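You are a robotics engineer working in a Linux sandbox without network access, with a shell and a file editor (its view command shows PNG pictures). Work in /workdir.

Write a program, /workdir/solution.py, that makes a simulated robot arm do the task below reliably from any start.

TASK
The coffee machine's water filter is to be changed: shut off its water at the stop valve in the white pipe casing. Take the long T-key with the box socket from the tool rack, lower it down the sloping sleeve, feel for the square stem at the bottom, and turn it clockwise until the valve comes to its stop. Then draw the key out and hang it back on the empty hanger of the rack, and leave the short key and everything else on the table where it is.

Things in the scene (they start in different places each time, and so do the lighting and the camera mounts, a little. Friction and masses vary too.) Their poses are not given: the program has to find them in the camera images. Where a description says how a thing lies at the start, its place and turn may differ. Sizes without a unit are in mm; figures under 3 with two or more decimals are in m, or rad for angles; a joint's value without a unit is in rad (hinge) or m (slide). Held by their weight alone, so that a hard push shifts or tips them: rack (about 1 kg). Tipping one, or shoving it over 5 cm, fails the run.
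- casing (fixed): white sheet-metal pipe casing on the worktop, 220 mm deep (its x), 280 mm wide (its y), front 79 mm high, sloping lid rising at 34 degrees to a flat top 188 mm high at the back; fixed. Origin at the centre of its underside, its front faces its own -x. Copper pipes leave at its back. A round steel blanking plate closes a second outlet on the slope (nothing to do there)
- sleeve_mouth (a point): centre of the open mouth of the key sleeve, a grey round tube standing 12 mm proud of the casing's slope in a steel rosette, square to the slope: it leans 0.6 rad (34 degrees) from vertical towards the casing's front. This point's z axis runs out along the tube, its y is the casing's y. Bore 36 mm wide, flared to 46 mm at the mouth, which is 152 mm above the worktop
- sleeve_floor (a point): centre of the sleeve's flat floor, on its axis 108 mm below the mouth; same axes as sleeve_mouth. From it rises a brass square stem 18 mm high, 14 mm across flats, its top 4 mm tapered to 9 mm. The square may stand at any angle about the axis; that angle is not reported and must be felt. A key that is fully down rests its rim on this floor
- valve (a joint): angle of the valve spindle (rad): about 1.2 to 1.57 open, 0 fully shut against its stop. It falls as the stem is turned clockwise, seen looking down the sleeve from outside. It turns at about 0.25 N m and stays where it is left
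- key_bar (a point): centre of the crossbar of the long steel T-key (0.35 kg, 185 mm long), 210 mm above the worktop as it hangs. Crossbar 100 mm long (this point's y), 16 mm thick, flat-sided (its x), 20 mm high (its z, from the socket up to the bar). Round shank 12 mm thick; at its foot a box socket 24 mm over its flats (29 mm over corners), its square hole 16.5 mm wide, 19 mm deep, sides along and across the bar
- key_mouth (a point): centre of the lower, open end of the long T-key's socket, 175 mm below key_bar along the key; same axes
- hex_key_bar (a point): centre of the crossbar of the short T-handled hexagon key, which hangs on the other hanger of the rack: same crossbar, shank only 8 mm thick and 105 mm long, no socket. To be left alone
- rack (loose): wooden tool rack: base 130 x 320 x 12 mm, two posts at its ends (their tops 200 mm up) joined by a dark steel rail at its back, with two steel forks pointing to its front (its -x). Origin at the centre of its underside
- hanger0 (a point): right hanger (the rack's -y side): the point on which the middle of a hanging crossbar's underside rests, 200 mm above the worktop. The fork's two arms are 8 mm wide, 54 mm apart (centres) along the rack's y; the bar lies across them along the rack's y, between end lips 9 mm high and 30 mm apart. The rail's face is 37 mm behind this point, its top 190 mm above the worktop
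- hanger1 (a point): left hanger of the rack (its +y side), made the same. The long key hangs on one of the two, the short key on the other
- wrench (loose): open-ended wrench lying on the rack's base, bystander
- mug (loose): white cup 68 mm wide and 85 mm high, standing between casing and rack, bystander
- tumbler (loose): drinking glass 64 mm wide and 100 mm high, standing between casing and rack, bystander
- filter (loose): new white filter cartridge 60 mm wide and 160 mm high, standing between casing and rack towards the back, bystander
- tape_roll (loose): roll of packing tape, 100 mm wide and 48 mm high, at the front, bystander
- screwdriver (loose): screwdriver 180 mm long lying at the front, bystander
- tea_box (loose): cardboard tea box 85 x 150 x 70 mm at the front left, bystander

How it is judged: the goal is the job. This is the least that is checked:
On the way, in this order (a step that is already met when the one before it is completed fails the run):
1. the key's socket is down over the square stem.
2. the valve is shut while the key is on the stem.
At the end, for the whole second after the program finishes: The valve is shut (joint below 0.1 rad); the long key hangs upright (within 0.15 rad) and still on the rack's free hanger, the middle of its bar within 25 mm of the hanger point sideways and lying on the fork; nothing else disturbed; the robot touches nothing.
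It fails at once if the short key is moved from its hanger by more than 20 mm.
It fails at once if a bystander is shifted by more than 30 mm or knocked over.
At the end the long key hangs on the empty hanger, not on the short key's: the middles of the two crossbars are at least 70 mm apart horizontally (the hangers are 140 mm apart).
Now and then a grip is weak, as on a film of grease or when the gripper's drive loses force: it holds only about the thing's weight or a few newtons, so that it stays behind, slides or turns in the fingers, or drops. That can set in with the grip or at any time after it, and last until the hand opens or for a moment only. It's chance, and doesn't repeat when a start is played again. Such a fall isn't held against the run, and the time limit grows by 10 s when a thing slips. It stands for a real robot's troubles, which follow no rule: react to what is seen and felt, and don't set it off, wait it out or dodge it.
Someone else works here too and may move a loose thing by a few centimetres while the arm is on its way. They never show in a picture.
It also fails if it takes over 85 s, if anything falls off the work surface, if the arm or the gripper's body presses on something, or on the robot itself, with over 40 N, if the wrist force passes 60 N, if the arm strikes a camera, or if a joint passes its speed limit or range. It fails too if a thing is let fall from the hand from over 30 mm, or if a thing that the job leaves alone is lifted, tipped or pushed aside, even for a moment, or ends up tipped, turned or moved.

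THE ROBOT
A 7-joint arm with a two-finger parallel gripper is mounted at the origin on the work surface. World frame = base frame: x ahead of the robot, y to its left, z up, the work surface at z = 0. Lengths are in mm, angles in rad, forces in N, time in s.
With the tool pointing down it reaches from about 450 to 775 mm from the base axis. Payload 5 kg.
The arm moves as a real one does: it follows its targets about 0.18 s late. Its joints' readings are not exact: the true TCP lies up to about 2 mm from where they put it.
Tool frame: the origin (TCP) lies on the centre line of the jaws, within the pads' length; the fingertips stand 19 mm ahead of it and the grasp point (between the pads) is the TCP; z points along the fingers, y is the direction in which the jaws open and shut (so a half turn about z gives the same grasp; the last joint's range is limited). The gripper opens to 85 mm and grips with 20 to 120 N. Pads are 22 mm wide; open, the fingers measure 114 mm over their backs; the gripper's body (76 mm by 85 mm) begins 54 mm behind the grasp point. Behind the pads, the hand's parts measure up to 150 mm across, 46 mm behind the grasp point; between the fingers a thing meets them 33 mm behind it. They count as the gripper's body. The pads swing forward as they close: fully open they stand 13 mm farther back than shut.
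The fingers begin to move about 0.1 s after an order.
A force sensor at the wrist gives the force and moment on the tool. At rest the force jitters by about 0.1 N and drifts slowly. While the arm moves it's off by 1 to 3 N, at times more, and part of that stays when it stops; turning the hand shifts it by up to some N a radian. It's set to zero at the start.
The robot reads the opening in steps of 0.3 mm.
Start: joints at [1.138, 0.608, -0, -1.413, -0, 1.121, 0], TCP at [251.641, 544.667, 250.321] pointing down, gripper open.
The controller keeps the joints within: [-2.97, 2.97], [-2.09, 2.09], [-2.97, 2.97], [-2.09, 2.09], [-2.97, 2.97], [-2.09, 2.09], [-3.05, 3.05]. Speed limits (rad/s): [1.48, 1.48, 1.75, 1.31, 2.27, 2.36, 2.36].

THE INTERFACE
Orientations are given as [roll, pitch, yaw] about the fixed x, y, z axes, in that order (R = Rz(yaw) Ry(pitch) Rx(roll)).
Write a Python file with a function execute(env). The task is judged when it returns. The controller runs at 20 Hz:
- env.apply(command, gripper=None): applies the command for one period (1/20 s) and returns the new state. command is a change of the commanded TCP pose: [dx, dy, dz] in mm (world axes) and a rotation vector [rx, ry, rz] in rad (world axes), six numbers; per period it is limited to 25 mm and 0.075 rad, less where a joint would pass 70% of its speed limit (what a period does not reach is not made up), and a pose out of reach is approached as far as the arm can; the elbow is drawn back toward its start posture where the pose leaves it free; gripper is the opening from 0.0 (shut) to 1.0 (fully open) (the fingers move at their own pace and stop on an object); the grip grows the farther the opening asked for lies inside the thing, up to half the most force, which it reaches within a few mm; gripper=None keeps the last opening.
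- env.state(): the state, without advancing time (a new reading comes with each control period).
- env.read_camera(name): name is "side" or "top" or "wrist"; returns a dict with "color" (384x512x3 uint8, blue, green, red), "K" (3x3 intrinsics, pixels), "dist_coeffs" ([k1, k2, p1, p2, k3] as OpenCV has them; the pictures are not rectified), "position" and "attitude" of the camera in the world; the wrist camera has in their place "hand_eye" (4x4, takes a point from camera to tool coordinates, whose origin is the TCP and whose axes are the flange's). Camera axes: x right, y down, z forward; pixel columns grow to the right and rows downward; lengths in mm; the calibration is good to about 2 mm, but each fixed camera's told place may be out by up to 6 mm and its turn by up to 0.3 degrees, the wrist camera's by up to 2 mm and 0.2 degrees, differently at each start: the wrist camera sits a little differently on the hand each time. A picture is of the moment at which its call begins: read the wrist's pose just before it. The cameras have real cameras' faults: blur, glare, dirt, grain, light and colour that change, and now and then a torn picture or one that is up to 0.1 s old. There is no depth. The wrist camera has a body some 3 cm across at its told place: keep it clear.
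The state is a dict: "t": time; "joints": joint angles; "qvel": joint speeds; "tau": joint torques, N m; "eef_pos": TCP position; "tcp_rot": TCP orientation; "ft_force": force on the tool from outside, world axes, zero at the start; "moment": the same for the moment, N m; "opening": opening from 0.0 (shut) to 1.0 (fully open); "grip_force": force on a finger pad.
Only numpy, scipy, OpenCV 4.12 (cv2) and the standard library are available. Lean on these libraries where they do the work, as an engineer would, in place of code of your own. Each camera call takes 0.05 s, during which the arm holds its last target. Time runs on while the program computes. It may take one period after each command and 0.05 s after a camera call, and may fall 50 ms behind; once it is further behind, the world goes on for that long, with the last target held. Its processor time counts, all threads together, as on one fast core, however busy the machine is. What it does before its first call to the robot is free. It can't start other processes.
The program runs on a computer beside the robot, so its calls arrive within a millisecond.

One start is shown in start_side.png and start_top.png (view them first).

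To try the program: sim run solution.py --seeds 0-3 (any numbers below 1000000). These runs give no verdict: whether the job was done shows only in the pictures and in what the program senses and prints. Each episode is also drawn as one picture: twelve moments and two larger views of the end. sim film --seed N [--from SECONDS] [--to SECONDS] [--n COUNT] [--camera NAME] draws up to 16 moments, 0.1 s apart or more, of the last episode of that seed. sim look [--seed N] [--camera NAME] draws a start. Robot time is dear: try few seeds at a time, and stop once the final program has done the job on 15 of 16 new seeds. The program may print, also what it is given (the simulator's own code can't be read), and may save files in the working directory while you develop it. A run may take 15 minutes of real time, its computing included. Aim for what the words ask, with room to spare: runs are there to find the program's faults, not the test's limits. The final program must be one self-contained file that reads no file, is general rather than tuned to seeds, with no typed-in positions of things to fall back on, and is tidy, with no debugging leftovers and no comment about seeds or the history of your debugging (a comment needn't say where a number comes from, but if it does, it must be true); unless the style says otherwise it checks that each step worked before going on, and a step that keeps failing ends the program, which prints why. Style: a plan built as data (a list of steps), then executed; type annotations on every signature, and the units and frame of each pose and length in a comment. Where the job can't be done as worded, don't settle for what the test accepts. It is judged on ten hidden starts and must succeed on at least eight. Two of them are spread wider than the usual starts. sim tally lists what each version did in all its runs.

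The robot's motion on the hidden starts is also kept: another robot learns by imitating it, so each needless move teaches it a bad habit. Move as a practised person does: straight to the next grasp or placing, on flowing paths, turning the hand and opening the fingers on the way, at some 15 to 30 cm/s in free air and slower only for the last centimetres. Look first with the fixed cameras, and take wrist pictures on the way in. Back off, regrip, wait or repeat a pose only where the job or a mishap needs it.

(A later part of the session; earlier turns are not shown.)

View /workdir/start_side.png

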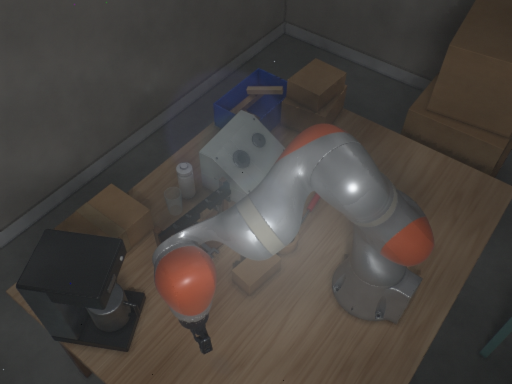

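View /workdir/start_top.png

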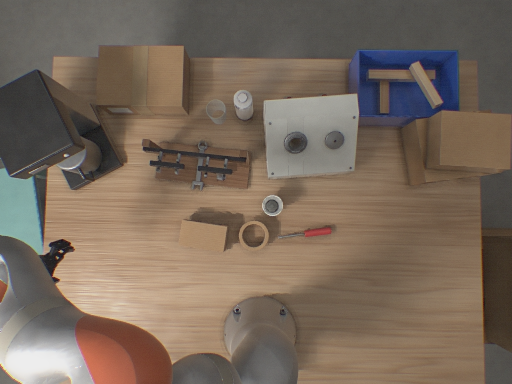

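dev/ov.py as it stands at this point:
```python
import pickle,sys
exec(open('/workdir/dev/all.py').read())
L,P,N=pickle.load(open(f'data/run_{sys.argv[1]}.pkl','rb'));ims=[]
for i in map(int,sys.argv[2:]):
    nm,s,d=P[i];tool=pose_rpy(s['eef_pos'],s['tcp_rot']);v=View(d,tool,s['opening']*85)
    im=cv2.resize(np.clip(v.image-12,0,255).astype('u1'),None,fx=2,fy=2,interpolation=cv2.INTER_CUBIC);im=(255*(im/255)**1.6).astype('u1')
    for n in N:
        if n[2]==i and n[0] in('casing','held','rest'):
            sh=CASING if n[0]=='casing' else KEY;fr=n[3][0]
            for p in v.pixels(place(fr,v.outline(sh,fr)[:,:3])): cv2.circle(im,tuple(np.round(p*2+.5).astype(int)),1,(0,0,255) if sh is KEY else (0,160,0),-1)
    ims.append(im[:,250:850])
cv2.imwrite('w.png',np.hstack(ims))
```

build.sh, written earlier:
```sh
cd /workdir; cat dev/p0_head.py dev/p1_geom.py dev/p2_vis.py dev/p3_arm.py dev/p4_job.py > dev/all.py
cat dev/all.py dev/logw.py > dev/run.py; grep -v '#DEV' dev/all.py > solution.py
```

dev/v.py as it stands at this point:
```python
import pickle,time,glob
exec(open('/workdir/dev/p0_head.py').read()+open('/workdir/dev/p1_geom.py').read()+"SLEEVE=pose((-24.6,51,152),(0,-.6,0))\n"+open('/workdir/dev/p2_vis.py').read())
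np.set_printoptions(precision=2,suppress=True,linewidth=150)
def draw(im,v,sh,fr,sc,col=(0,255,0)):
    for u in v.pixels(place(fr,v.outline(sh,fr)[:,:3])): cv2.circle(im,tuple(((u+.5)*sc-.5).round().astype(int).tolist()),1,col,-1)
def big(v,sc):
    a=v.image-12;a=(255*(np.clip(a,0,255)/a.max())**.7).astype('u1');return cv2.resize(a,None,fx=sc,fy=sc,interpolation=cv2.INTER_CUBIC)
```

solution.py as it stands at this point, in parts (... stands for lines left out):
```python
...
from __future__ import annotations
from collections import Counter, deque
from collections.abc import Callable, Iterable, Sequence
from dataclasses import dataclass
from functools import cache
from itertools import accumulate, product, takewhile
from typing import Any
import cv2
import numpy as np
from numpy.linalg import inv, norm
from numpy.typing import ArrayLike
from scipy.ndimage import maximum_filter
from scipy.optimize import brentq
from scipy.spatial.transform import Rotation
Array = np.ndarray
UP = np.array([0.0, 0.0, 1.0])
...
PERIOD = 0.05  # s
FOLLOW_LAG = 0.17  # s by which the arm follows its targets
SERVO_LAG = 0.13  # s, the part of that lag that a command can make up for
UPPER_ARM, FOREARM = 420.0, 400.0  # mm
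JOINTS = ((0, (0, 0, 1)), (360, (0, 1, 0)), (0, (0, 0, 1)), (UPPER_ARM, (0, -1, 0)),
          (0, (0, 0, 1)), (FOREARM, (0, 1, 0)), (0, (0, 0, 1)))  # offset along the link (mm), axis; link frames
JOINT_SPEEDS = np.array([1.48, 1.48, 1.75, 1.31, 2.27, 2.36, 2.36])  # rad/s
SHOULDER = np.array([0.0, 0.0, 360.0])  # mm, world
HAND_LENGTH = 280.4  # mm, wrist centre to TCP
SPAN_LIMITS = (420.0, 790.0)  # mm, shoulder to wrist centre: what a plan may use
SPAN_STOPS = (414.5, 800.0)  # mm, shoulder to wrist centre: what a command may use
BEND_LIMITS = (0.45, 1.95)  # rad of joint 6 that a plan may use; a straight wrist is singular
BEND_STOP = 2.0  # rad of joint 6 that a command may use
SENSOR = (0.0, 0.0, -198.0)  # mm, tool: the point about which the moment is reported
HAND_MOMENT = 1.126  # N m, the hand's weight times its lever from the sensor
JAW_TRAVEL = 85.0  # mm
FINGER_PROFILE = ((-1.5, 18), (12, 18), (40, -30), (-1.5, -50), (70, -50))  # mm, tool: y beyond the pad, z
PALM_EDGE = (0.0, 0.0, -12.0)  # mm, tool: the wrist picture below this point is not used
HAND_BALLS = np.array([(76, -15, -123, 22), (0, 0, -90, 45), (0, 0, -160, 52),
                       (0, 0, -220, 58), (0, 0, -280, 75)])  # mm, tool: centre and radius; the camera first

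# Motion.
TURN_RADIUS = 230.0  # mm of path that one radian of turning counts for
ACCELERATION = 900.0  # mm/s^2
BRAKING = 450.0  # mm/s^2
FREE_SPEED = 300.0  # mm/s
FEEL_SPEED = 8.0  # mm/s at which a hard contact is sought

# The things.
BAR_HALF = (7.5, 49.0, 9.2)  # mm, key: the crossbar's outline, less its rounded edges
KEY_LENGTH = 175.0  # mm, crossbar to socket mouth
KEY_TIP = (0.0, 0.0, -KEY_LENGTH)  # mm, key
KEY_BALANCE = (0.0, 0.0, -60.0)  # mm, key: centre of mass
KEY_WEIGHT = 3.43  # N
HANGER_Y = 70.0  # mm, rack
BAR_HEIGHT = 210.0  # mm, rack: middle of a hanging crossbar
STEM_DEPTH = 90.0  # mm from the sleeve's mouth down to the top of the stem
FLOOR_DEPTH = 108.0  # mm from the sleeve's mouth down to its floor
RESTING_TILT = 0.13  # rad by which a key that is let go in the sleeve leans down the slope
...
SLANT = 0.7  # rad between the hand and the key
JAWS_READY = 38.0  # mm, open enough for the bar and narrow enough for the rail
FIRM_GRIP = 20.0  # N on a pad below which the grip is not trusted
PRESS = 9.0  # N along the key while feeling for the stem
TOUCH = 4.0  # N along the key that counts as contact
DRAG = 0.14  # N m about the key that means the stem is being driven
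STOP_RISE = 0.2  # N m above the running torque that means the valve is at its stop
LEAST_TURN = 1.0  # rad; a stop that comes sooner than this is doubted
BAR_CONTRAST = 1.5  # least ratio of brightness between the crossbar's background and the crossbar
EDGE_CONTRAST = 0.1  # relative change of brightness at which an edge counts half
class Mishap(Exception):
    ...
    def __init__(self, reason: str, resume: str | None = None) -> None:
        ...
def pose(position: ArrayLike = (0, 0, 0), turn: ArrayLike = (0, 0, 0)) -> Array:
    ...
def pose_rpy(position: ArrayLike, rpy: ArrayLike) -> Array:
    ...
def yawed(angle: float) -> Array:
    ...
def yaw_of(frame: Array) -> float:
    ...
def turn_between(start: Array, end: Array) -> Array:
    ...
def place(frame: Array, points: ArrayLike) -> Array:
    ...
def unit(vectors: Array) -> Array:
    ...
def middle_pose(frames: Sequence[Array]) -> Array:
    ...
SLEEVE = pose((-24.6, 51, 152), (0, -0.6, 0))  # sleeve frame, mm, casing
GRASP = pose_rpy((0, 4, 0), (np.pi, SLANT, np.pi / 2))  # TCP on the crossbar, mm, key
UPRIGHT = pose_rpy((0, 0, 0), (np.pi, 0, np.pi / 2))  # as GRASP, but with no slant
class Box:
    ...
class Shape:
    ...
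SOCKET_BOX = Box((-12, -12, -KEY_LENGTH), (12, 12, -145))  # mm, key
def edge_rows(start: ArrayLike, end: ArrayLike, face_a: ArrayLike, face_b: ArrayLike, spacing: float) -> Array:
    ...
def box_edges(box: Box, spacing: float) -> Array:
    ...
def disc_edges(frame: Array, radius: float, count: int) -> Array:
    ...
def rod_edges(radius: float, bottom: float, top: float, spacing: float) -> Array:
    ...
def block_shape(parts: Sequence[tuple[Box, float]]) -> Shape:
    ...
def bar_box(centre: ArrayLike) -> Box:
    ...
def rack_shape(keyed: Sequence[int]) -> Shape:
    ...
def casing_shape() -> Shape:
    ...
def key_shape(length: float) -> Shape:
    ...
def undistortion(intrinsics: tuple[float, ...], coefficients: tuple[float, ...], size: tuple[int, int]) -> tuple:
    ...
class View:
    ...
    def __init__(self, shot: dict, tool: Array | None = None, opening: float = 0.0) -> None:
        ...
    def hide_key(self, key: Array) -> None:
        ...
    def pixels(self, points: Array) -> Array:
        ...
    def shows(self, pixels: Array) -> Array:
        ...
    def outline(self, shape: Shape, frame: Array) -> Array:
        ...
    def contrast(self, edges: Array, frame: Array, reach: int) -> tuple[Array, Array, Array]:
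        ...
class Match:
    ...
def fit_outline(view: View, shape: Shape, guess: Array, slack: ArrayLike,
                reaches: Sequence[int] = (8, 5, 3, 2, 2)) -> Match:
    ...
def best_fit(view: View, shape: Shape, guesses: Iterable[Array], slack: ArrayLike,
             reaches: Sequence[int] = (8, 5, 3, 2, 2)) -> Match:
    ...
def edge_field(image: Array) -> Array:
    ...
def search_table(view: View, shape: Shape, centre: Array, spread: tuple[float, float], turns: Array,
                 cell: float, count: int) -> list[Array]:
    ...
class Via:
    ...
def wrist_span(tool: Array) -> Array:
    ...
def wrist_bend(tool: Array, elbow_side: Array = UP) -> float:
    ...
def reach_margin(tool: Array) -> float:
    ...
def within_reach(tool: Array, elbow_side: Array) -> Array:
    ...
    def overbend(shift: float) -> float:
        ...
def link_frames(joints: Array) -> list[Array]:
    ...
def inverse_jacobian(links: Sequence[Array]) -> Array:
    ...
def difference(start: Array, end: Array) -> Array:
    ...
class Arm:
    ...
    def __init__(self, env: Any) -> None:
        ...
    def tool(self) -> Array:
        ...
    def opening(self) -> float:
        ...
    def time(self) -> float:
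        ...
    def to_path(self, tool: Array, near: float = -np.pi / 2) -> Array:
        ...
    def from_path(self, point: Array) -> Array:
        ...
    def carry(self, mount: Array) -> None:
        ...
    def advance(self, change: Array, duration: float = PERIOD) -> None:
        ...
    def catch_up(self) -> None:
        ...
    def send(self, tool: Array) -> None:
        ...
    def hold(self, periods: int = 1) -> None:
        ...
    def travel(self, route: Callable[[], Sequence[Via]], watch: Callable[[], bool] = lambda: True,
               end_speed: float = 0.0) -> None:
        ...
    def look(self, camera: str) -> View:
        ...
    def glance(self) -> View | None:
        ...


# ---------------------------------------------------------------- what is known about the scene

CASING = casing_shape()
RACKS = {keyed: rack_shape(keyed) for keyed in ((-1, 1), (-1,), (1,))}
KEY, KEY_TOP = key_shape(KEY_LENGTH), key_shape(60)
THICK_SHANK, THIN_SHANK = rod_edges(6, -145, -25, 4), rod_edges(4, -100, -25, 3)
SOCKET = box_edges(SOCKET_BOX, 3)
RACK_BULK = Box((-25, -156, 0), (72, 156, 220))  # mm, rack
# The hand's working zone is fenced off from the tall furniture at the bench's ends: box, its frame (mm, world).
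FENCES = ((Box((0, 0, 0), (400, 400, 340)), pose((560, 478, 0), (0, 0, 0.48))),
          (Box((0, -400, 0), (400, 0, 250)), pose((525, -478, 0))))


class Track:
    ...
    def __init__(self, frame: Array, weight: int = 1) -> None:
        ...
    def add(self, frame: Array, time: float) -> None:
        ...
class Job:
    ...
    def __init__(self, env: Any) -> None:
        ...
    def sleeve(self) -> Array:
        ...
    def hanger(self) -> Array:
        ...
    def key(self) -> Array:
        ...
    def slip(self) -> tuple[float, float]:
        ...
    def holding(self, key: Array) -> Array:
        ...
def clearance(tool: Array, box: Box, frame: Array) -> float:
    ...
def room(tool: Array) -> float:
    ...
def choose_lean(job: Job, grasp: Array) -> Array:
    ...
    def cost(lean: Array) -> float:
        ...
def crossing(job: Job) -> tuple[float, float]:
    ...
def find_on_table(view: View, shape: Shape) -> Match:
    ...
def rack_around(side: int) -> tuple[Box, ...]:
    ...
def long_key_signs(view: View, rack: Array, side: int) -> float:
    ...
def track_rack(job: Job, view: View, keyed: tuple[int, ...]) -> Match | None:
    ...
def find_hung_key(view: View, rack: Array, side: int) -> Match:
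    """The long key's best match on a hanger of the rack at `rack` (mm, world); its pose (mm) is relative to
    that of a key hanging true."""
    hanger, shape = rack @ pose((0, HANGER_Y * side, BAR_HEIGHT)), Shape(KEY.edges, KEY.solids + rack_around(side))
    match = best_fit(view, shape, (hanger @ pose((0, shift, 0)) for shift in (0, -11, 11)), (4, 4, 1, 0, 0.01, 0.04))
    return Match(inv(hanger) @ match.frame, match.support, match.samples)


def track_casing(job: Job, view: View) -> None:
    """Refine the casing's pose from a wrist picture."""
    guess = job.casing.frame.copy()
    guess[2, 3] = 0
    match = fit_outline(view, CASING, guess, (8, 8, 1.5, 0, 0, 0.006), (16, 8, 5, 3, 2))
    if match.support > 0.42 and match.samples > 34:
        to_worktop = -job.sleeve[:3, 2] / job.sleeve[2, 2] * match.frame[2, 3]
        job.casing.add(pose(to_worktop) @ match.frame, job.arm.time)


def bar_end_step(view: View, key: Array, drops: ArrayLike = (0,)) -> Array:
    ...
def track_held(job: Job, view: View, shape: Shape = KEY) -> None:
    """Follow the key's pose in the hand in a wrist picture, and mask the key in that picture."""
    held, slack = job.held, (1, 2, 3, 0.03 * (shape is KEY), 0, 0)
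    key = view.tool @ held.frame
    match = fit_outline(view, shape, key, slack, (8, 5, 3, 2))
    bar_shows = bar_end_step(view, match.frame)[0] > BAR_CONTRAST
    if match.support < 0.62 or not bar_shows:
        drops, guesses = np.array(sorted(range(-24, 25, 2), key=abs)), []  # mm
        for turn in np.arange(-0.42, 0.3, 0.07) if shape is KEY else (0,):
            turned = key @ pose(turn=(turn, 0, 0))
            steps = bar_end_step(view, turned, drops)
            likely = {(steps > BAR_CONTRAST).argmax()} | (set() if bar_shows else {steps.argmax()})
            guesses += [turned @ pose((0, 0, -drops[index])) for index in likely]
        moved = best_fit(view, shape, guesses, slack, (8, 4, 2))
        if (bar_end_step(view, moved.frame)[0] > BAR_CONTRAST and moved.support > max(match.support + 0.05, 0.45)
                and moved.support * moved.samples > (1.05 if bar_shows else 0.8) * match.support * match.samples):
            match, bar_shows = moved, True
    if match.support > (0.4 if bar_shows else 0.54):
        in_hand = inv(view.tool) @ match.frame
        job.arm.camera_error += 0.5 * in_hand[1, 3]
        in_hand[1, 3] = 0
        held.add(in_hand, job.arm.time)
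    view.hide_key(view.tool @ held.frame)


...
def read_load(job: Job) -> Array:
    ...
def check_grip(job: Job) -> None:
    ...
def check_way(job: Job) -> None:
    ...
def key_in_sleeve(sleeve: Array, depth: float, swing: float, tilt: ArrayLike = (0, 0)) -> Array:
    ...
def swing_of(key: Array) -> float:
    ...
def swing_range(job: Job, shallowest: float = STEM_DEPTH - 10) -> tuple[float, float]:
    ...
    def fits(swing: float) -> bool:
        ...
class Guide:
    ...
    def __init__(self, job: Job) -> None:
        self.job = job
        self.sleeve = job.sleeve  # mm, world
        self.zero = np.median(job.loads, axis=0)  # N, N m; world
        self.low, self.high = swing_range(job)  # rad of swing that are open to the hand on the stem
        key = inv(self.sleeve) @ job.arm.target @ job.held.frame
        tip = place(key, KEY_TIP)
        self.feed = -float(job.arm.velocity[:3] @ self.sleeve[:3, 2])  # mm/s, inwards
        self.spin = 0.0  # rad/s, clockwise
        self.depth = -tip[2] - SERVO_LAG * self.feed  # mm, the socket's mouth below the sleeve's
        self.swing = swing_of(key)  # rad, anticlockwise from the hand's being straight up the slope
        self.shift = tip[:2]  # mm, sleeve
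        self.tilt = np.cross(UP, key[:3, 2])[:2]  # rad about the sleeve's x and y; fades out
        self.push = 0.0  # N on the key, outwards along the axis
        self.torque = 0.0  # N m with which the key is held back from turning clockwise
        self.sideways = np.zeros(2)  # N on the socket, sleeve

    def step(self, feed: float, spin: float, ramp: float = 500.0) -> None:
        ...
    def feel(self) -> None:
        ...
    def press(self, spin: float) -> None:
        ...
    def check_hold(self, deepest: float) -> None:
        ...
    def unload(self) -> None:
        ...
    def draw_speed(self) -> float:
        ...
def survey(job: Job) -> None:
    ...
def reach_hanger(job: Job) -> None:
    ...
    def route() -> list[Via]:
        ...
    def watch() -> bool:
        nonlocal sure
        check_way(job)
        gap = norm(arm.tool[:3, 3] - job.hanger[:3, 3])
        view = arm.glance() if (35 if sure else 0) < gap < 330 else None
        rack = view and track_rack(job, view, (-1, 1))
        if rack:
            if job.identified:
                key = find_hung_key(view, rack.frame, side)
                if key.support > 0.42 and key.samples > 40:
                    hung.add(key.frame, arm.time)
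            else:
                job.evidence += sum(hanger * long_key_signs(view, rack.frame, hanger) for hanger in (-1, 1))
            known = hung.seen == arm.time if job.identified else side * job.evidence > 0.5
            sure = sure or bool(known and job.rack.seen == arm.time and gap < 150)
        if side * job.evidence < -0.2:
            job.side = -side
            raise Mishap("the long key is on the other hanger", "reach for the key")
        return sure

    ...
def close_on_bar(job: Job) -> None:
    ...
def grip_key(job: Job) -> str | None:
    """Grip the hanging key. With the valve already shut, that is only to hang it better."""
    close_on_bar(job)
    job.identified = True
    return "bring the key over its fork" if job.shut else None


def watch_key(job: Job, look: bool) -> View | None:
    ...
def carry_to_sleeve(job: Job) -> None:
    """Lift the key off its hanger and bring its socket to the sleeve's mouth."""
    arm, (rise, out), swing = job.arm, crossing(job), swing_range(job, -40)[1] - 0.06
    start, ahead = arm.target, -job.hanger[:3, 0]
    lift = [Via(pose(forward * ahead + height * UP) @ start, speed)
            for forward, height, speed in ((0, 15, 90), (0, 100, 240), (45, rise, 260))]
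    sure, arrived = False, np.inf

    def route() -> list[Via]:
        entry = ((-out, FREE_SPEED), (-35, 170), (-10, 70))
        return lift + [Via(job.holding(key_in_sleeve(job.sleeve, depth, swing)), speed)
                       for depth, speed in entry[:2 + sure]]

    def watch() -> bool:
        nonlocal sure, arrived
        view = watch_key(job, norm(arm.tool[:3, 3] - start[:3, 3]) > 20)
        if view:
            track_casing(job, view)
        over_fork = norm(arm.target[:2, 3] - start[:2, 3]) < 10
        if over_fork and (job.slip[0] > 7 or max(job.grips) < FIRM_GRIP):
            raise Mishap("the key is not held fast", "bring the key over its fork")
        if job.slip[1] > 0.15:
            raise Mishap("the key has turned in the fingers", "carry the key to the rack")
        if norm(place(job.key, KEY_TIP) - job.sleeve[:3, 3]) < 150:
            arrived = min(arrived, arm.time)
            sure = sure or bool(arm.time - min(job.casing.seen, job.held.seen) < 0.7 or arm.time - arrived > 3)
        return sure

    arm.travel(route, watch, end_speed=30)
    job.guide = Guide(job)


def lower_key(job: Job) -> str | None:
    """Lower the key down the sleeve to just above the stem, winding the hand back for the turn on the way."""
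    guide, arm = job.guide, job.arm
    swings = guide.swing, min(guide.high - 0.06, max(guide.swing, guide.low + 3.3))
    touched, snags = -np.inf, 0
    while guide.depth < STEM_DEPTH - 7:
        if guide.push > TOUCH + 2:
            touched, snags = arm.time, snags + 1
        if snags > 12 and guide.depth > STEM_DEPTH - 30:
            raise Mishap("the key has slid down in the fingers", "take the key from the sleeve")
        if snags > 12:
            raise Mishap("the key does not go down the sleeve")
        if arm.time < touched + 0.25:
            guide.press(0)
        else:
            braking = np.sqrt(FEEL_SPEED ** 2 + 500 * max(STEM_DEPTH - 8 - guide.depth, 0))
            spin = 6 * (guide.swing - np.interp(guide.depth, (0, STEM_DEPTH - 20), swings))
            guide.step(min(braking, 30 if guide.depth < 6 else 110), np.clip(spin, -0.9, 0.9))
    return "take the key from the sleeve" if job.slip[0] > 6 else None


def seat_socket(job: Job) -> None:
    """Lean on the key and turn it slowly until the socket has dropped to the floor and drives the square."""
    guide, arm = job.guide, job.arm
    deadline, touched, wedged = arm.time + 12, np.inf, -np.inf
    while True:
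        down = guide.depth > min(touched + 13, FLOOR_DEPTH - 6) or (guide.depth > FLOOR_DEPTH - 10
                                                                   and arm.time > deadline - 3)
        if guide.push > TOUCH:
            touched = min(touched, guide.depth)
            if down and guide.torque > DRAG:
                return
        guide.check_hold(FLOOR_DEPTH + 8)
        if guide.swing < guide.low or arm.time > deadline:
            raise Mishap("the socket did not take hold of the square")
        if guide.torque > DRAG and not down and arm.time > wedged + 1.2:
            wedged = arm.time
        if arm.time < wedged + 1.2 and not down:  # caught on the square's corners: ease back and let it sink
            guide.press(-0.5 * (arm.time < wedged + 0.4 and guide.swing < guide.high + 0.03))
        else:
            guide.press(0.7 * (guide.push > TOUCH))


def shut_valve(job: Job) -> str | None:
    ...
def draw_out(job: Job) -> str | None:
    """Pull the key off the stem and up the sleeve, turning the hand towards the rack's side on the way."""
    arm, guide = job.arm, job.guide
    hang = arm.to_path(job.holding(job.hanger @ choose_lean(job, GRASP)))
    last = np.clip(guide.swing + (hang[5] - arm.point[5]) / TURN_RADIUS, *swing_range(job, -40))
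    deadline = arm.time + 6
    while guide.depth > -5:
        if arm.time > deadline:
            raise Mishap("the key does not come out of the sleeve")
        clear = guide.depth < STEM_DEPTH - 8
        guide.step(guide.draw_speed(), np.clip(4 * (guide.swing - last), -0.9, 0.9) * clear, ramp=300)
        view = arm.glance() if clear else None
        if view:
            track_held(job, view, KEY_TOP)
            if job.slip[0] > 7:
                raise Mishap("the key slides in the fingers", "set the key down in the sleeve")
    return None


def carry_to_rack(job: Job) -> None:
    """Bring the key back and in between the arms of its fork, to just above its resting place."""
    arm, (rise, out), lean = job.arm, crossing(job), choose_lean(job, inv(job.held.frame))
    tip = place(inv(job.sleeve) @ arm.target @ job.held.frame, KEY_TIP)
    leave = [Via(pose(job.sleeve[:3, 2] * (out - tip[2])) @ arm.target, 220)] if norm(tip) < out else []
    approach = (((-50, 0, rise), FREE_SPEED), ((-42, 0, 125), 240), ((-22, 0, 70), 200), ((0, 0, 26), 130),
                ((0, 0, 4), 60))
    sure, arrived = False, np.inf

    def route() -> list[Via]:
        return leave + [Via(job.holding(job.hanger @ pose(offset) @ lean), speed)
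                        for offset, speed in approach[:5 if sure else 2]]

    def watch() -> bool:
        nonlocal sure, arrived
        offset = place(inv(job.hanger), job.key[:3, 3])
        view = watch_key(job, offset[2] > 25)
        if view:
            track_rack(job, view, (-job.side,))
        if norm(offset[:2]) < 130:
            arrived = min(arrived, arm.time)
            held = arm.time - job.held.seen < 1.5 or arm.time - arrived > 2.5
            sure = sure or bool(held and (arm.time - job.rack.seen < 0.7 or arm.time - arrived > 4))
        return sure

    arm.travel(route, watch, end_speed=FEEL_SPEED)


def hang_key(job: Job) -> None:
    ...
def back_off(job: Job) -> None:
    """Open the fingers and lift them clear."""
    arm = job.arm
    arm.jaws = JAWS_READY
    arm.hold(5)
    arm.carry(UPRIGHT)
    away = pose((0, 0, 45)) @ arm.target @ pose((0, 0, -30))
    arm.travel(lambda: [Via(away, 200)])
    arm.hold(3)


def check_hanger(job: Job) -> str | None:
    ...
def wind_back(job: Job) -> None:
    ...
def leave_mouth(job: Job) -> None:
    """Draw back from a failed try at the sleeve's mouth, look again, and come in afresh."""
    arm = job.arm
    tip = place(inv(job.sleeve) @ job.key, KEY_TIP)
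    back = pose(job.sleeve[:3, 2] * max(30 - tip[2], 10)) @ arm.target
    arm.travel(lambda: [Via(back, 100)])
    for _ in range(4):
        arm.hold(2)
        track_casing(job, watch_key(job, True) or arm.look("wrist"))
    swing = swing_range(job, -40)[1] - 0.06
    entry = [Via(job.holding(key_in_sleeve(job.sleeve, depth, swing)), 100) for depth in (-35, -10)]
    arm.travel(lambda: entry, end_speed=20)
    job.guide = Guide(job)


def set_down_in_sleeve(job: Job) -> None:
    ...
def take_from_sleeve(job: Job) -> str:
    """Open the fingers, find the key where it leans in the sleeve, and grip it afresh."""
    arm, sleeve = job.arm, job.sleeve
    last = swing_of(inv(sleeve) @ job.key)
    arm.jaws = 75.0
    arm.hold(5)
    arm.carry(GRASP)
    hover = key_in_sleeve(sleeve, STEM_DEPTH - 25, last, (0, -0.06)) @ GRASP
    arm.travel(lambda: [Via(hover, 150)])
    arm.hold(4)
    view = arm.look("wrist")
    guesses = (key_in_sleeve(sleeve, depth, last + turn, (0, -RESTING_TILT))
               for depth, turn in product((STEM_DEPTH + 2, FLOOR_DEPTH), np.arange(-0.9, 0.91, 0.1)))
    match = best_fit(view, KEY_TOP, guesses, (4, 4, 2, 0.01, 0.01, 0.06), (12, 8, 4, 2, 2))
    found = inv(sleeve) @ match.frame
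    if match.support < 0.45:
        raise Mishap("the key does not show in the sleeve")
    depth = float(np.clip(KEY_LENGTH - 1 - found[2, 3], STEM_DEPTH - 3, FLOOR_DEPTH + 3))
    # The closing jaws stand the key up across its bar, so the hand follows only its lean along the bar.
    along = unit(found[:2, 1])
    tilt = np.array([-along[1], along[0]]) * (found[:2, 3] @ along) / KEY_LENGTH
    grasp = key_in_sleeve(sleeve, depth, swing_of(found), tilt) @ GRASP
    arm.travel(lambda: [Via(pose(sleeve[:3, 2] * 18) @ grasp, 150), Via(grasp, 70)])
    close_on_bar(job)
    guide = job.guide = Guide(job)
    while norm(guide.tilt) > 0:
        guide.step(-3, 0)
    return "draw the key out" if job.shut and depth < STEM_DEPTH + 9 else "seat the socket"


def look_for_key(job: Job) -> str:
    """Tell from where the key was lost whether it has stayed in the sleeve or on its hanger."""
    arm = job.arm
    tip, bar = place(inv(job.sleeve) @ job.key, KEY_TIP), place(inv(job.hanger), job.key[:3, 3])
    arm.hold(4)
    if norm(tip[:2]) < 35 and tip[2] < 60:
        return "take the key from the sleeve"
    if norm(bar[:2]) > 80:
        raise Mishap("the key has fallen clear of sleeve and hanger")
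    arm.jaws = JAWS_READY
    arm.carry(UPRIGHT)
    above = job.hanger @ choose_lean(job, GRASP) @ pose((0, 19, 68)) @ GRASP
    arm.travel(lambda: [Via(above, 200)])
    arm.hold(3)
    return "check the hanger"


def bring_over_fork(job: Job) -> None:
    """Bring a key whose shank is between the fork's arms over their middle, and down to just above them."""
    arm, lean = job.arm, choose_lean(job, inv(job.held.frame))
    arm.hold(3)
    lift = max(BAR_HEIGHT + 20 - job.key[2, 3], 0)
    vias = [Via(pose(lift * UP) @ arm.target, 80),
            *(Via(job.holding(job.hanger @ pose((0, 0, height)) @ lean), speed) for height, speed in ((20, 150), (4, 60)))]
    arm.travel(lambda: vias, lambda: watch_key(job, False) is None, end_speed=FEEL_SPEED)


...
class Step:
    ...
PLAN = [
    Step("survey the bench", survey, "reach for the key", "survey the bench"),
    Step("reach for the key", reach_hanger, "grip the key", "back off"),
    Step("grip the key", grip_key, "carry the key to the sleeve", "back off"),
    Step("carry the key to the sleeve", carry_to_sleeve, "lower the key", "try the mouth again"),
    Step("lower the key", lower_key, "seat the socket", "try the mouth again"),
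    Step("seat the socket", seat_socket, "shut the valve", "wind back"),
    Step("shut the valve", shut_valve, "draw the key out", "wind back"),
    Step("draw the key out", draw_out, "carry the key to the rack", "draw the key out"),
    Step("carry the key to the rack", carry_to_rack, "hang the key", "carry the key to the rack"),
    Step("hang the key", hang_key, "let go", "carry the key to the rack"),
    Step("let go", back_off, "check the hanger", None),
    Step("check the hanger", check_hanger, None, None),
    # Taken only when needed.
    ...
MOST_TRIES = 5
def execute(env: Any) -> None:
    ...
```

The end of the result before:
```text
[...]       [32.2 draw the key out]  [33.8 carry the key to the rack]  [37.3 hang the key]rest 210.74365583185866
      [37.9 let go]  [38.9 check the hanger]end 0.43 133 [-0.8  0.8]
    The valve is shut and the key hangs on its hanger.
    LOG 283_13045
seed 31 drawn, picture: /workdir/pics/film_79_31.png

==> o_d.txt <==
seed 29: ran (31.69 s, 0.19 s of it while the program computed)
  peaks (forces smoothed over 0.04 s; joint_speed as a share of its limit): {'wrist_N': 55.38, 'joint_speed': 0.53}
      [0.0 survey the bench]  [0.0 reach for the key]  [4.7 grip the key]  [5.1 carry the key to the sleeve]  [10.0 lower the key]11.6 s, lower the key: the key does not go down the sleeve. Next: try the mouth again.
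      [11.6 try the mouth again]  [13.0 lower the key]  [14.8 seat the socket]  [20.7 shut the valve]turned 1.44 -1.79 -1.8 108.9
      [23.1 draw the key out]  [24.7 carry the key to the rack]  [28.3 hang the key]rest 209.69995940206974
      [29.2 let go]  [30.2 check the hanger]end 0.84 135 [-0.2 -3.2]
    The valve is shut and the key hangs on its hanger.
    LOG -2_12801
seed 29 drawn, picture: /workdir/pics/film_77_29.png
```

```bash
cd /workdir && python3 dev/show.py 283_13045 18 36 | cut -c1-120; python3 dev/ov.py 283_13045 24 25 27 28 2>&1 | tail -1; cp w.png w2.png; python3 dev/show.py 283_13045 18 36 >/dev/null
```

View /workdir/w.png

```text

18.10 p20 step draw the key out 
18.90 p21 held r-1.2 0.20/30 [-0.1 -0.4 -1.2] 0.000 | 
19.20 p22 held r-1.2 0.17/30 [-0.3 -0.2 -2.5] 0.000 | 
19.30 p22 step look for the key 
19.50 p22 step take the key from the sleeve 
20.45 p23 rest 0.86/92 [523.8 276.6 190.6] -2.638 | 
22.35 p23 step seat the socket 
23.40 p23 step shut the valve 
24.00 p23 step draw the key out 
24.70 p24 held r-0.0 0.22/27 [-0.5 -0.3 -0.2] 0.000 | 
25.00 p25 held r0.0 0.81/13 [-0.5 -0.3 12.6] 0.000 | 
25.15 p26 held r-0.0 0.74/14 [-0.3  0.  11.4] 0.000 | 
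25.15 p26 step set the key down in the sleeve 
27.50 p26 step take the key from the sleeve 
28.30 p27 rest 0.58/96 [525.2 276.7 193.2] -2.518 | 
30.40 p27 step seat the socket 
31.65 p27 step shut the valve 
32.20 p27 step draw the key out 
32.90 p28 held r0.0 0.50/27 [-0.2 -0.5  2.6] 0.000 | 
33.20 p29 held r0.0 0.48/27 [-0.1 -0.8  2.4] 0.000 | 
33.35 p30 held r0.0 0.50/26 [ 0.1 -0.8  2.4] 0.000 | 
33.50 p31 held r0.0 0.48/26 [-0.1 -0.8  2.4] 0.000 | 
33.65 p32 held r0.0 0.47/26 [ 0.1 -0.9  2.3] 0.000 | 
33.80 p33 held r0.0 0.49/26 [ 0.  -0.9  2.3] 0.000 | 
33.80 p33 step carry the key to the rack 
33.95 p34 held r2.3 0.54/115 [ 1.2 -0.1  2.2] 0.000 | rack 0.00/0 [ 568.4 -211.1   -1. ] -0.096 | 
34.25 p35 held r3.0 0.53/116 [ 0.8 -0.3  2. ] 0.000 | rack 0.00/0 [ 568.4 -211.1   -1. ] -0.096 | 
34.55 p36 held r3.7 0.52/116 [ 0.5 -0.2  1.8] 0.000 | rack 0.00/0 [ 568.4 -211.1   -1. ] -0.096 | 
34.85 p37 held r3.7 0.48/116 [ 0.  -0.3  1.7] 0.000 | rack 0.00/0 [ 568.4 -211.1   -1. ] -0.096 | 
35.15 p38 held r3.8 0.53/116 [-0.2 -0.3  1.6] 0.000 | rack 0.00/0 [ 568.4 -211.1   -1. ] -0.096 | 
35.45 p39 held r0.4 0.50/116 [-0.  -0.9  2.1] 0.000 | rack 0.00/0 [ 568.4 -211.1   -1. ] -0.096 | 
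35.75 p40 held r0.4 0.41/116 [-0.1 -0.9  2.1] 0.000 | rack 0.53/58 [ 568.2 -215.2   -0.1] -0.070 | 
35.90 p41 held r0.4 0.47/116 [-0.1 -1.   2.1] 0.000 | rack 0.77/69 [ 566.1 -214.4   -0.2] -0.095 |
```

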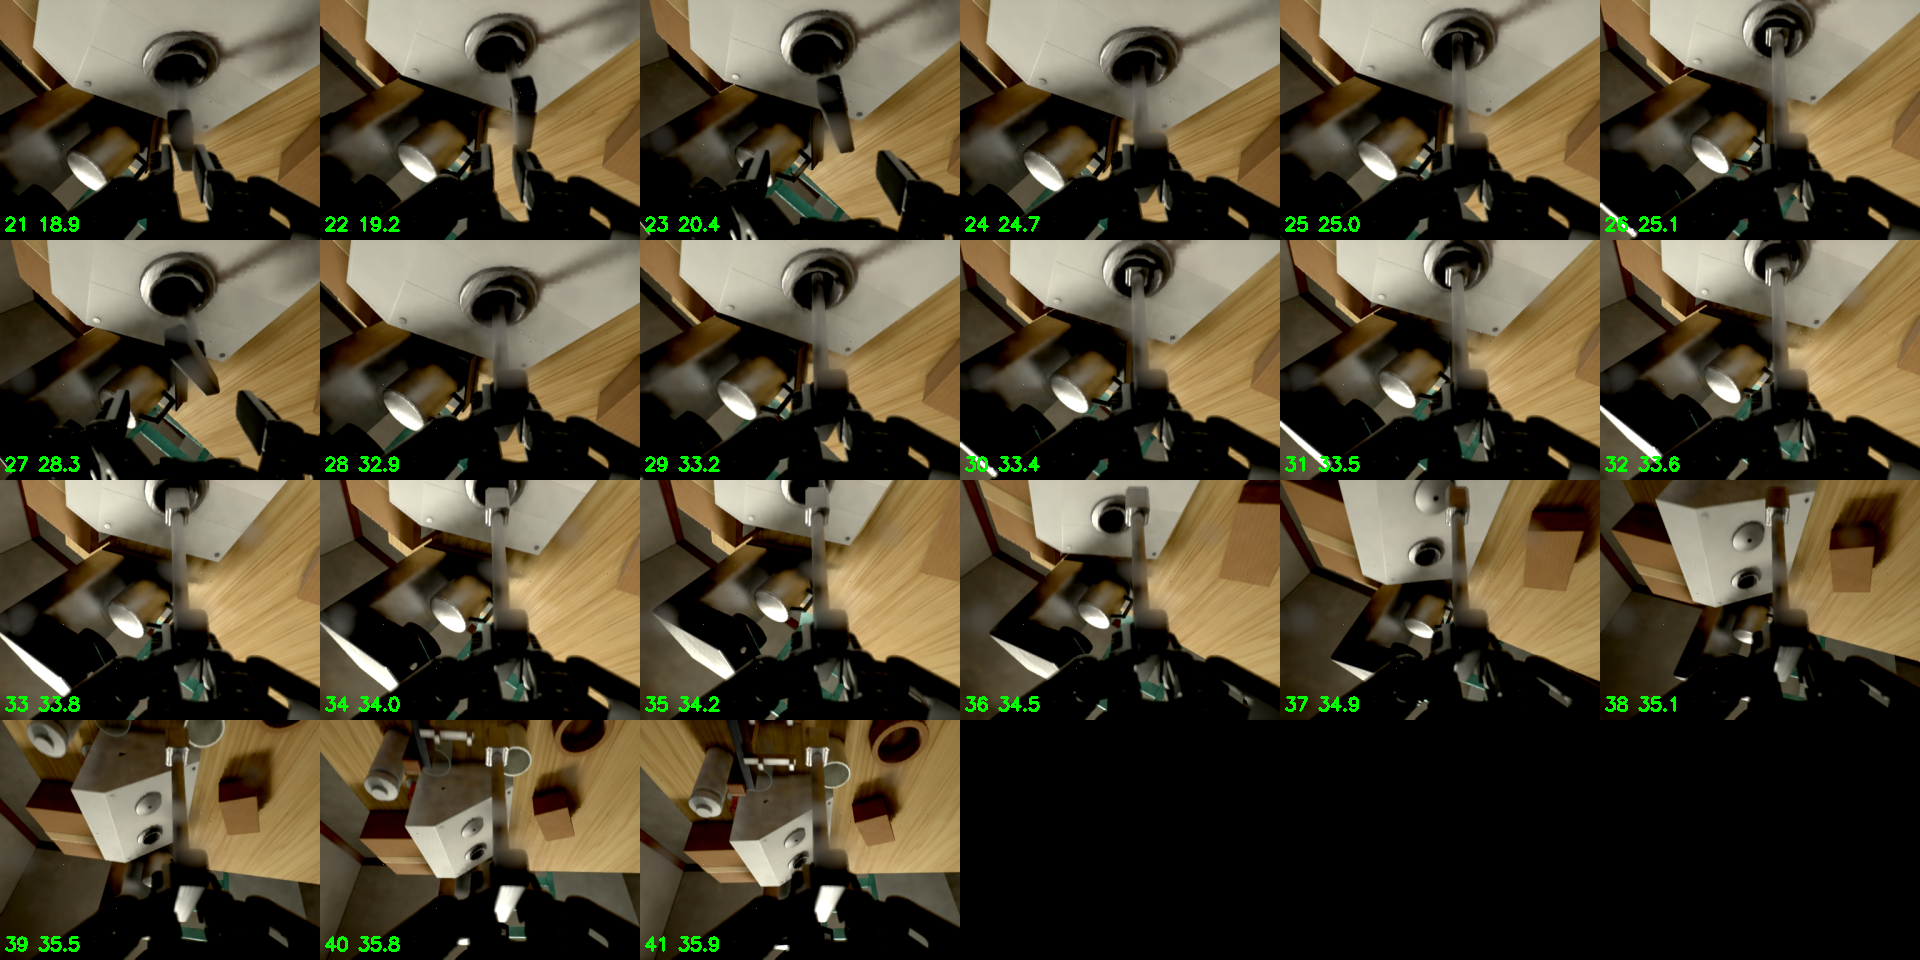

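```bash
cd /workdir && python3 - <<'E'
exec(open('dev/ed.py').read()); R=F('p4_job.py')
R('''guide.step(min(braking, 30 if guide.depth < 6 else 110), np.clip(spin, -0.9, 0.9))''','''guide.step(min(braking, MOUTH_SPEED if guide.depth < 6 else 110), np.clip(spin, -0.9, 0.9))''')
R('''(-35, 170), (-10, 70))''','''(-35, 170), (-6, 70))''')
R('arm.travel(route, watch, end_speed=30)','arm.travel(route, watch, end_speed=MOUTH_SPEED)')
R('for depth in (-35, -10)]','for depth in (-35, -6)]');R('end_speed=20)','end_speed=MOUTH_SPEED)')
R=F('p0_head.py');R('''FEEL_SPEED =''','''MOUTH_SPEED = 18.0  # mm/s at which the socket passes the sleeve's rim
FEEL_SPEED =''')
E
sh dev/build.sh; awk 'length>120{print FILENAME": "FNR": "length}' solution.py; python3 -m pyflakes solution.py 2>&1 | head; wc solution.py; sed -n '/^@dataclass(frozen=True)$/,$p' dev/p2_vis.py | sed -n '/def contrast/,/for reach in/p'; grep -n -i -E 'seed|debug|DEV|note\(' solution.py
python3 - <<'E'
import ast,re
src=open('/workdir/solution.py').read();t=ast.parse(src)
for n in ast.walk(t):
    if isinstance(n,ast.FunctionDef):
        if n.returns is None or any(a.annotation is None and a.arg!='self' for a in n.args.args): print('ann',n.name)
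        if len(re.findall(r'\b'+n.name+r'\b',src))<2: print('unused',n.name)
        st={x.id for x in ast.walk(n) if isinstance(x,ast.Name) and isinstance(x.ctx,ast.Store)}|{a.arg for a in n.args.args};ld={x.id for x in ast.walk(n) if isinstance(x,ast.Name) and isinstance(x.ctx,ast.Load)}
        if st-ld-{'_'}: print('local',n.name,st-ld)
for w in set(re.findall(r'\b[A-Z][A-Z_]{2,}\b',src))|{a.name for n in t.body if isinstance(n,ast.ImportFrom) for a in n.names}:
    if len(re.findall(r'\b'+w+r'\b',src))<2: print('const',w)
E
```

```text
solution.py: 1278: 123
 1336  9102 66970 solution.py
    def contrast(self, edges: Array, frame: Array, reach: int) -> tuple[Array, Array, Array]:
        """Points (mm, world), normals in the picture, and edge strength at -reach..reach pixels along them."""
        points = place(frame, edges[:, :3])
        pixels = self.pixels(points)
        along = unit(self.pixels(place(frame, edges[:, :3] + edges[:, 3:6])) - pixels)
        normals = along[:, ::-1] * (1, -1)
        taps = pixels[:, None] + normals[:, None] * np.arange(-reach - 1, reach + 2)[:, None]
        profile = cv2.remap(self.image, taps.astype(np.float32), None, cv2.INTER_LINEAR,
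                            borderMode=cv2.BORDER_REPLICATE)
        rise = (profile[:, 2:] - profile[:, :-2]) / profile.mean(1, keepdims=True)
        return points, normals, np.abs(rise).max(2)


@dataclass(frozen=True)
class Match:
    """A fitted pose (mm, world), the share of its outline that was found, and how many samples were in view."""
    frame: Array
    support: float
    samples: int


def fit_outline(view: View, shape: Shape, guess: Array, slack: ArrayLike,
                reaches: Sequence[int] = (8, 5, 3, 2, 2)) -> Match:
    """Pull a shape from `guess` (mm, world) onto the picture's edges, searching `reaches` pixels in turn.

    `slack`: how far the guess may be off along (mm) and about (rad) its own three axes.
    """
    frame, moved, slack = guess, np.zeros(6), np.asarray(slack) + 1e-6
    edges = view.outline(shape, guess)
    if len(edges) < 12:
        return Match(guess, 0.0, len(edges))
    for reach in reaches:
local search_table {'score'}
unused execute
const annotations
const WARP_INVERSE_MAP
```

```bash
cd /workdir && python3 - <<'E'
exec(open('dev/ed.py').read()); R=F('p4_job.py')
R('''    vias = [Via(pose(lift * UP) @ arm.target, 80),
            *(Via(job.holding(job.hanger @ pose((0, 0, height)) @ lean), speed) for height, speed in ((20, 150), (4, 60)))]
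''','''    vias = [Via(pose(lift * UP) @ arm.target, 80)]
    for height, speed in ((20, 150), (4, 60)):  # mm above the resting place, mm/s
        vias.append(Via(job.holding(job.hanger @ pose((0, 0, height)) @ lean), speed))
''')
R('''    lift = max(BAR_HEIGHT + 20 - job.key[2, 3], 0)
''','''    lift = max(BAR_HEIGHT + 20 - job.key[2, 3], 0)  # mm
''')
R('''    start, ahead = arm.target, -job.hanger[:3, 0]
''','''    start, ahead = arm.target, -job.hanger[:3, 0]  # TCP pose (mm) and the rack's front; world
''')
R('''(45, rise, 260))]
''','''(45, rise, 260))]  # mm, mm, mm/s
''')
R('''(-35, 170), (-6, 70))
''','''(-35, 170), (-6, 70))  # depth in the sleeve (mm), speed (mm/s)
''')
R('''                ((0, 0, 4), 60))
''','''                ((0, 0, 4), 60))  # the bar's offset from its resting place (mm, rack axes), speed (mm/s)
''')
R('''    tip = place(inv(job.sleeve) @ arm.target @ job.held.frame, KEY_TIP)
''','''    tip = place(inv(job.sleeve) @ arm.target @ job.held.frame, KEY_TIP)  # mm, sleeve
''')
R('''        offset = place(inv(job.hanger), job.key[:3, 3])
''','''        offset = place(inv(job.hanger), job.key[:3, 3])  # mm from the resting place, rack axes
''')
R('''    away = pose((0, 0, 45)) @ arm.target @ pose((0, 0, -30))
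''','''    away = pose((0, 0, 45)) @ arm.target @ pose((0, 0, -30))  # mm, world: up, and back along the fingers
''')
R('''    tip = place(inv(job.sleeve) @ job.key, KEY_TIP)
    back = pose(job.sleeve[:3, 2] * max(30 - tip[2], 10)) @ arm.target
''','''    tip = place(inv(job.sleeve) @ job.key, KEY_TIP)  # mm, sleeve
    back = pose(job.sleeve[:3, 2] * max(30 - tip[2], 10)) @ arm.target  # mm, world
''')
R('''(0, -0.06)) @ GRASP
''','''(0, -0.06)) @ GRASP  # mm, world
''')
R('''    found = inv(sleeve) @ match.frame
''','''    found = inv(sleeve) @ match.frame  # mm, sleeve
''')
R('''swing_of(found), tilt) @ GRASP
''','''swing_of(found), tilt) @ GRASP  # mm, world
''')
R('''    tip, bar = place(inv(job.sleeve) @ job.key, KEY_TIP), place(inv(job.hanger), job.key[:3, 3])
''','''    tip = place(inv(job.sleeve) @ job.key, KEY_TIP)  # mm, sleeve
    bar = place(inv(job.hanger), job.key[:3, 3])  # mm from its resting place, rack axes
''')
R('''pose((0, 19, 68)) @ GRASP
''','''pose((0, 19, 68)) @ GRASP  # mm, world
''')
R('''    hang = arm.to_path(job.holding(job.hanger @ choose_lean(job, GRASP)))
''','''    hang = arm.to_path(job.holding(job.hanger @ choose_lean(job, GRASP)))  # mm, path coordinates
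''')
R('''*swing_range(job, -40))
''','''*swing_range(job, -40))  # rad
''')
R('''max(guide.swing, guide.low + 3.3))
    touched, snags = -np.inf, 0
''','''max(guide.swing, guide.low + 3.3))  # rad: at the mouth, at the stem
    touched, snags = -np.inf, 0  # s, periods
''')
R('''arm.time + 12, np.inf, -np.inf
''','''arm.time + 12, np.inf, -np.inf  # s, mm of depth at first contact, s
''')
R('''        gap = norm(arm.tool[:3, 3] - job.hanger[:3, 3])
''','''        gap = norm(arm.tool[:3, 3] - job.hanger[:3, 3])  # mm
''')
R('''rod_edges(4, -100, -25, 3)
SOCKET = box_edges(SOCKET_BOX, 3)
''','''rod_edges(4, -100, -25, 3)  # mm, key
SOCKET = box_edges(SOCKET_BOX, 3)  # mm, key
''')
R('''    """The long key's best match on a hanger of the rack at `rack` (mm, world); its pose (mm) is relative to
    that of a key hanging true."""
''','''    """The long key's best match on a hanger of the rack at `rack` (mm, world).

    The match's pose (mm) is given in the frame of a key that hangs true there.
    """
''')
R('''    """The long key's hanger is known''' if False else '''    """Grip the hanging key. With''','''    """Grip the hanging key. With''')
R('''        key = inv(self.sleeve) @ job.arm.target @ job.held.frame
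        tip = place(key, KEY_TIP)
''','''        key = inv(self.sleeve) @ job.arm.target @ job.held.frame  # mm, sleeve
        tip = place(key, KEY_TIP)  # mm, sleeve
''')
R('''        in_hand = inv(view.tool) @ match.frame
        job.arm''','''        in_hand = inv(view.tool) @ match.frame  # mm, tool
        # The jaws centre the key, so an offset across them is the camera's.
        job.arm''')
R('''        to_worktop = -job''','''        # The picture fixes the sleeve's axis best, so the casing is set back on the worktop along that axis.
        to_worktop = -job''')
E
sh dev/build.sh; awk 'length>120{print FILENAME": "FNR": "length}' solution.py; sed -n '/^# -* the steps of the job/,$p' solution.py | head -230
```

```text
# ---------------------------------------------------------------- the steps of the job

def survey(job: Job) -> None:
    """Find rack and casing from above, and make a first guess at which key is the long one."""
    view = job.arm.look("top")
    rack, casing = find_on_table(view, RACKS[(-1, 1)]), find_on_table(view, CASING)
    if rack.support < 0.52 or casing.support < 0.55:
        job.arm.hold(3)
        raise Mishap("the rack or the casing does not show in the top camera's picture")
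    job.rack, job.casing = Track(rack.frame), Track(casing.frame)
    job.evidence = sum(side * long_key_signs(view, rack.frame, side) for side in (-1, 1))
    job.side = 1 if job.evidence > 0 else -1


def reach_hanger(job: Job) -> None:
    """Bring the open fingers round the long key's crossbar, checking rack and key with the wrist camera."""
    arm, side, lean = job.arm, job.side, choose_lean(job, GRASP)
    hung = Track(np.eye(4))  # the key, mm, relative to its true place on the hanger
    arm.jaws, sure = JAWS_READY, False
    approach = [(pose((-25, 0, 112)) @ lean @ pose((0, 16, 0)), FREE_SPEED), (lean @ pose((0, 16, 50)), 170),
                (lean, 110)]  # key poses (mm) relative to the hanging key, and speeds (mm/s)
    near = norm(place(inv(job.hanger), arm.tool[:3, 3])[:2]) < 50

    def route() -> list[Via]:
        return [Via(job.hanger @ hung.frame @ offset @ GRASP, speed) for offset, speed in approach[int(near):2 + sure]]

    def watch() -> bool:
        nonlocal sure
        check_way(job)
        gap = norm(arm.tool[:3, 3] - job.hanger[:3, 3])  # mm
        view = arm.glance() if (35 if sure else 0) < gap < 330 else None
        rack = view and track_rack(job, view, (-1, 1))
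        if rack:
            if job.identified:
                key = find_hung_key(view, rack.frame, side)
                if key.support > 0.42 and key.samples > 40:
                    hung.add(key.frame, arm.time)
            else:
                job.evidence += sum(hanger * long_key_signs(view, rack.frame, hanger) for hanger in (-1, 1))
            known = hung.seen == arm.time if job.identified else side * job.evidence > 0.5
            sure = sure or bool(known and job.rack.seen == arm.time and gap < 150)
        if side * job.evidence < -0.2:
            job.side = -side
            raise Mishap("the long key is on the other hanger", "reach for the key")
        return sure

    arm.travel(route, watch)


def close_on_bar(job: Job) -> None:
    """Close the fingers and check that they hold the crossbar."""
    arm = job.arm
    arm.hold(2)
    arm.jaws = 0.0
    arm.hold(3 + round(arm.opening / 12))
    for _ in range(5):
        if arm.state["grip_force"] < FIRM_GRIP:
            arm.hold()
    arm.carry(GRASP)
    job.held = Track(inv(GRASP), weight=2)
    if not 13 < arm.opening < 18:
        raise Mishap(f"the fingers closed to {arm.opening:.0f} mm, which is not the crossbar")
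    if arm.state["grip_force"] < FIRM_GRIP:
        raise Mishap("the grip is weak")


def grip_key(job: Job) -> str | None:
    """Grip the hanging key. With the valve already shut, that is only to hang it better."""
    close_on_bar(job)
    job.identified = True
    return "bring the key over its fork" if job.shut else None


def watch_key(job: Job, look: bool) -> View | None:
    """The checks of each period in which the key is carried; returns the wrist picture if one was taken."""
    check_grip(job)
    check_way(job)
    job.loads.append(read_load(job))
    job.grips.append(job.arm.state["grip_force"])
    view = job.arm.glance() if look else None
    if view:
        track_held(job, view)
    return view


def carry_to_sleeve(job: Job) -> None:
    """Lift the key off its hanger and bring its socket to the sleeve's mouth."""
    arm, (rise, out), swing = job.arm, crossing(job), swing_range(job, -40)[1] - 0.06
    start, ahead = arm.target, -job.hanger[:3, 0]  # TCP pose (mm) and the rack's front; world
    lift = [Via(pose(forward * ahead + height * UP) @ start, speed)
            for forward, height, speed in ((0, 15, 90), (0, 100, 240), (45, rise, 260))]  # mm, mm, mm/s
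    sure, arrived = False, np.inf

    def route() -> list[Via]:
        entry = ((-out, FREE_SPEED), (-35, 170), (-6, 70))  # depth in the sleeve (mm), speed (mm/s)
        return lift + [Via(job.holding(key_in_sleeve(job.sleeve, depth, swing)), speed)
                       for depth, speed in entry[:2 + sure]]

    def watch() -> bool:
        nonlocal sure, arrived
        view = watch_key(job, norm(arm.tool[:3, 3] - start[:3, 3]) > 20)
        if view:
            track_casing(job, view)
        over_fork = norm(arm.target[:2, 3] - start[:2, 3]) < 10
        if over_fork and (job.slip[0] > 7 or max(job.grips) < FIRM_GRIP):
            raise Mishap("the key is not held fast", "bring the key over its fork")
        if job.slip[1] > 0.15:
            raise Mishap("the key has turned in the fingers", "carry the key to the rack")
        if norm(place(job.key, KEY_TIP) - job.sleeve[:3, 3]) < 150:
            arrived = min(arrived, arm.time)
            sure = sure or bool(arm.time - min(job.casing.seen, job.held.seen) < 0.7 or arm.time - arrived > 3)
        return sure

    arm.travel(route, watch, end_speed=MOUTH_SPEED)
    job.guide = Guide(job)


def lower_key(job: Job) -> str | None:
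    """Lower the key down the sleeve to just above the stem, winding the hand back for the turn on the way."""
    guide, arm = job.guide, job.arm
    swings = guide.swing, min(guide.high - 0.06, max(guide.swing, guide.low + 3.3))  # rad: at the mouth, at the stem
    touched, snags = -np.inf, 0  # s, periods
    while guide.depth < STEM_DEPTH - 7:
        if guide.push > TOUCH + 2:
            touched, snags = arm.time, snags + 1
        if snags > 12 and guide.depth > STEM_DEPTH - 30:
            raise Mishap("the key has slid down in the fingers", "take the key from the sleeve")
        if snags > 12:
            raise Mishap("the key does not go down the sleeve")
        if arm.time < touched + 0.25:
            guide.press(0)
        else:
            braking = np.sqrt(FEEL_SPEED ** 2 + 500 * max(STEM_DEPTH - 8 - guide.depth, 0))
            spin = 6 * (guide.swing - np.interp(guide.depth, (0, STEM_DEPTH - 20), swings))
            guide.step(min(braking, MOUTH_SPEED if guide.depth < 6 else 110), np.clip(spin, -0.9, 0.9))
    return "take the key from the sleeve" if job.slip[0] > 6 else None


def seat_socket(job: Job) -> None:
    """Lean on the key and turn it slowly until the socket has dropped to the floor and drives the square."""
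    guide, arm = job.guide, job.arm
    deadline, touched, wedged = arm.time + 12, np.inf, -np.inf  # s, mm of depth at first contact, s
    while True:
        down = guide.depth > min(touched + 13, FLOOR_DEPTH - 6) or (guide.depth > FLOOR_DEPTH - 10
                                                                   and arm.time > deadline - 3)
        if guide.push > TOUCH:
            touched = min(touched, guide.depth)
            if down and guide.torque > DRAG:
                return
        guide.check_hold(FLOOR_DEPTH + 8)
        if guide.swing < guide.low or arm.time > deadline:
            raise Mishap("the socket did not take hold of the square")
        if guide.torque > DRAG and not down and arm.time > wedged + 1.2:
            wedged = arm.time
        if arm.time < wedged + 1.2 and not down:  # caught on the square's corners: ease back and let it sink
            guide.press(-0.5 * (arm.time < wedged + 0.4 and guide.swing < guide.high + 0.03))
        else:
            guide.press(0.7 * (guide.push > TOUCH))


def shut_valve(job: Job) -> str | None:
    """Turn clockwise until the valve's stop is felt, or the hand has to wind back for a second go."""
    guide, floor, idle = job.guide, job.guide.depth, 0
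    while guide.torque < np.median(job.drags) + STOP_RISE * (1 if job.turned > LEAST_TURN else 1.6):
        guide.check_hold(floor + 4 if floor > FLOOR_DEPTH - 4 else FLOOR_DEPTH + 8)
        idle += guide.swing < guide.low  # periods given to the arm to catch up at the end of its swing
        if idle > 5:
            return "wind back"
        guide.press(0.0 if idle else 0.85 if job.turned < LEAST_TURN else 0.5)
        if guide.torque > DRAG:
            job.turned += guide.spin * PERIOD
            job.drags.append(min(guide.torque, 0.45))
    job.stops += 1
    if job.turned < LEAST_TURN and job.stops < 2:
        raise Mishap(f"the key stuck after only {job.turned:.1f} rad")
    job.shut = True
    guide.unload()
    return None


def draw_out(job: Job) -> str | None:
    """Pull the key off the stem and up the sleeve, turning the hand towards the rack's side on the way."""
    arm, guide = job.arm, job.guide
    hang = arm.to_path(job.holding(job.hanger @ choose_lean(job, GRASP)))  # mm, path coordinates
    last = np.clip(guide.swing + (hang[5] - arm.point[5]) / TURN_RADIUS, *swing_range(job, -40))  # rad
    deadline = arm.time + 6
    while guide.depth > -5:
        if arm.time > deadline:
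            raise Mishap("the key does not come out of the sleeve")
        clear = guide.depth < STEM_DEPTH - 8
        guide.step(guide.draw_speed(), np.clip(4 * (guide.swing - last), -0.9, 0.9) * clear, ramp=300)
        view = arm.glance() if clear else None
        if view:
            track_held(job, view, KEY_TOP)
            if job.slip[0] > 7:
                raise Mishap("the key slides in the fingers", "set the key down in the sleeve")
    return None


def carry_to_rack(job: Job) -> None:
    """Bring the key back and in between the arms of its fork, to just above its resting place."""
    arm, (rise, out), lean = job.arm, crossing(job), choose_lean(job, inv(job.held.frame))
    tip = place(inv(job.sleeve) @ arm.target @ job.held.frame, KEY_TIP)  # mm, sleeve
    leave = [Via(pose(job.sleeve[:3, 2] * (out - tip[2])) @ arm.target, 220)] if norm(tip) < out else []
    approach = (((-50, 0, rise), FREE_SPEED), ((-42, 0, 125), 240), ((-22, 0, 70), 200), ((0, 0, 26), 130),
                ((0, 0, 4), 60))  # the bar's offset from its resting place (mm, rack axes), speed (mm/s)
    sure, arrived = False, np.inf

    def route() -> list[Via]:
        return leave + [Via(job.holding(job.hanger @ pose(offset) @ lean), speed)
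                        for offset, speed in approach[:5 if sure else 2]]

    def watch() -> bool:
        nonlocal sure, arrived
        offset = place(inv(job.hanger), job.key[:3, 3])  # mm from the resting place, rack axes
        view = watch_key(job, offset[2] > 25)
        if view:
            track_rack(job, view, (-job.side,))
        if norm(offset[:2]) < 130:
            arrived = min(arrived, arm.time)
            held = arm.time - job.held.seen < 1.5 or arm.time - arrived > 2.5
            sure = sure or bool(held and (arm.time - job.rack.seen < 0.7 or arm.time - arrived > 4))
        return sure

    arm.travel(route, watch, end_speed=FEEL_SPEED)


def hang_key(job: Job) -> None:
    """Lower the crossbar until the fork takes its weight."""
    arm, zero = job.arm, np.median(job.loads, axis=0)
```

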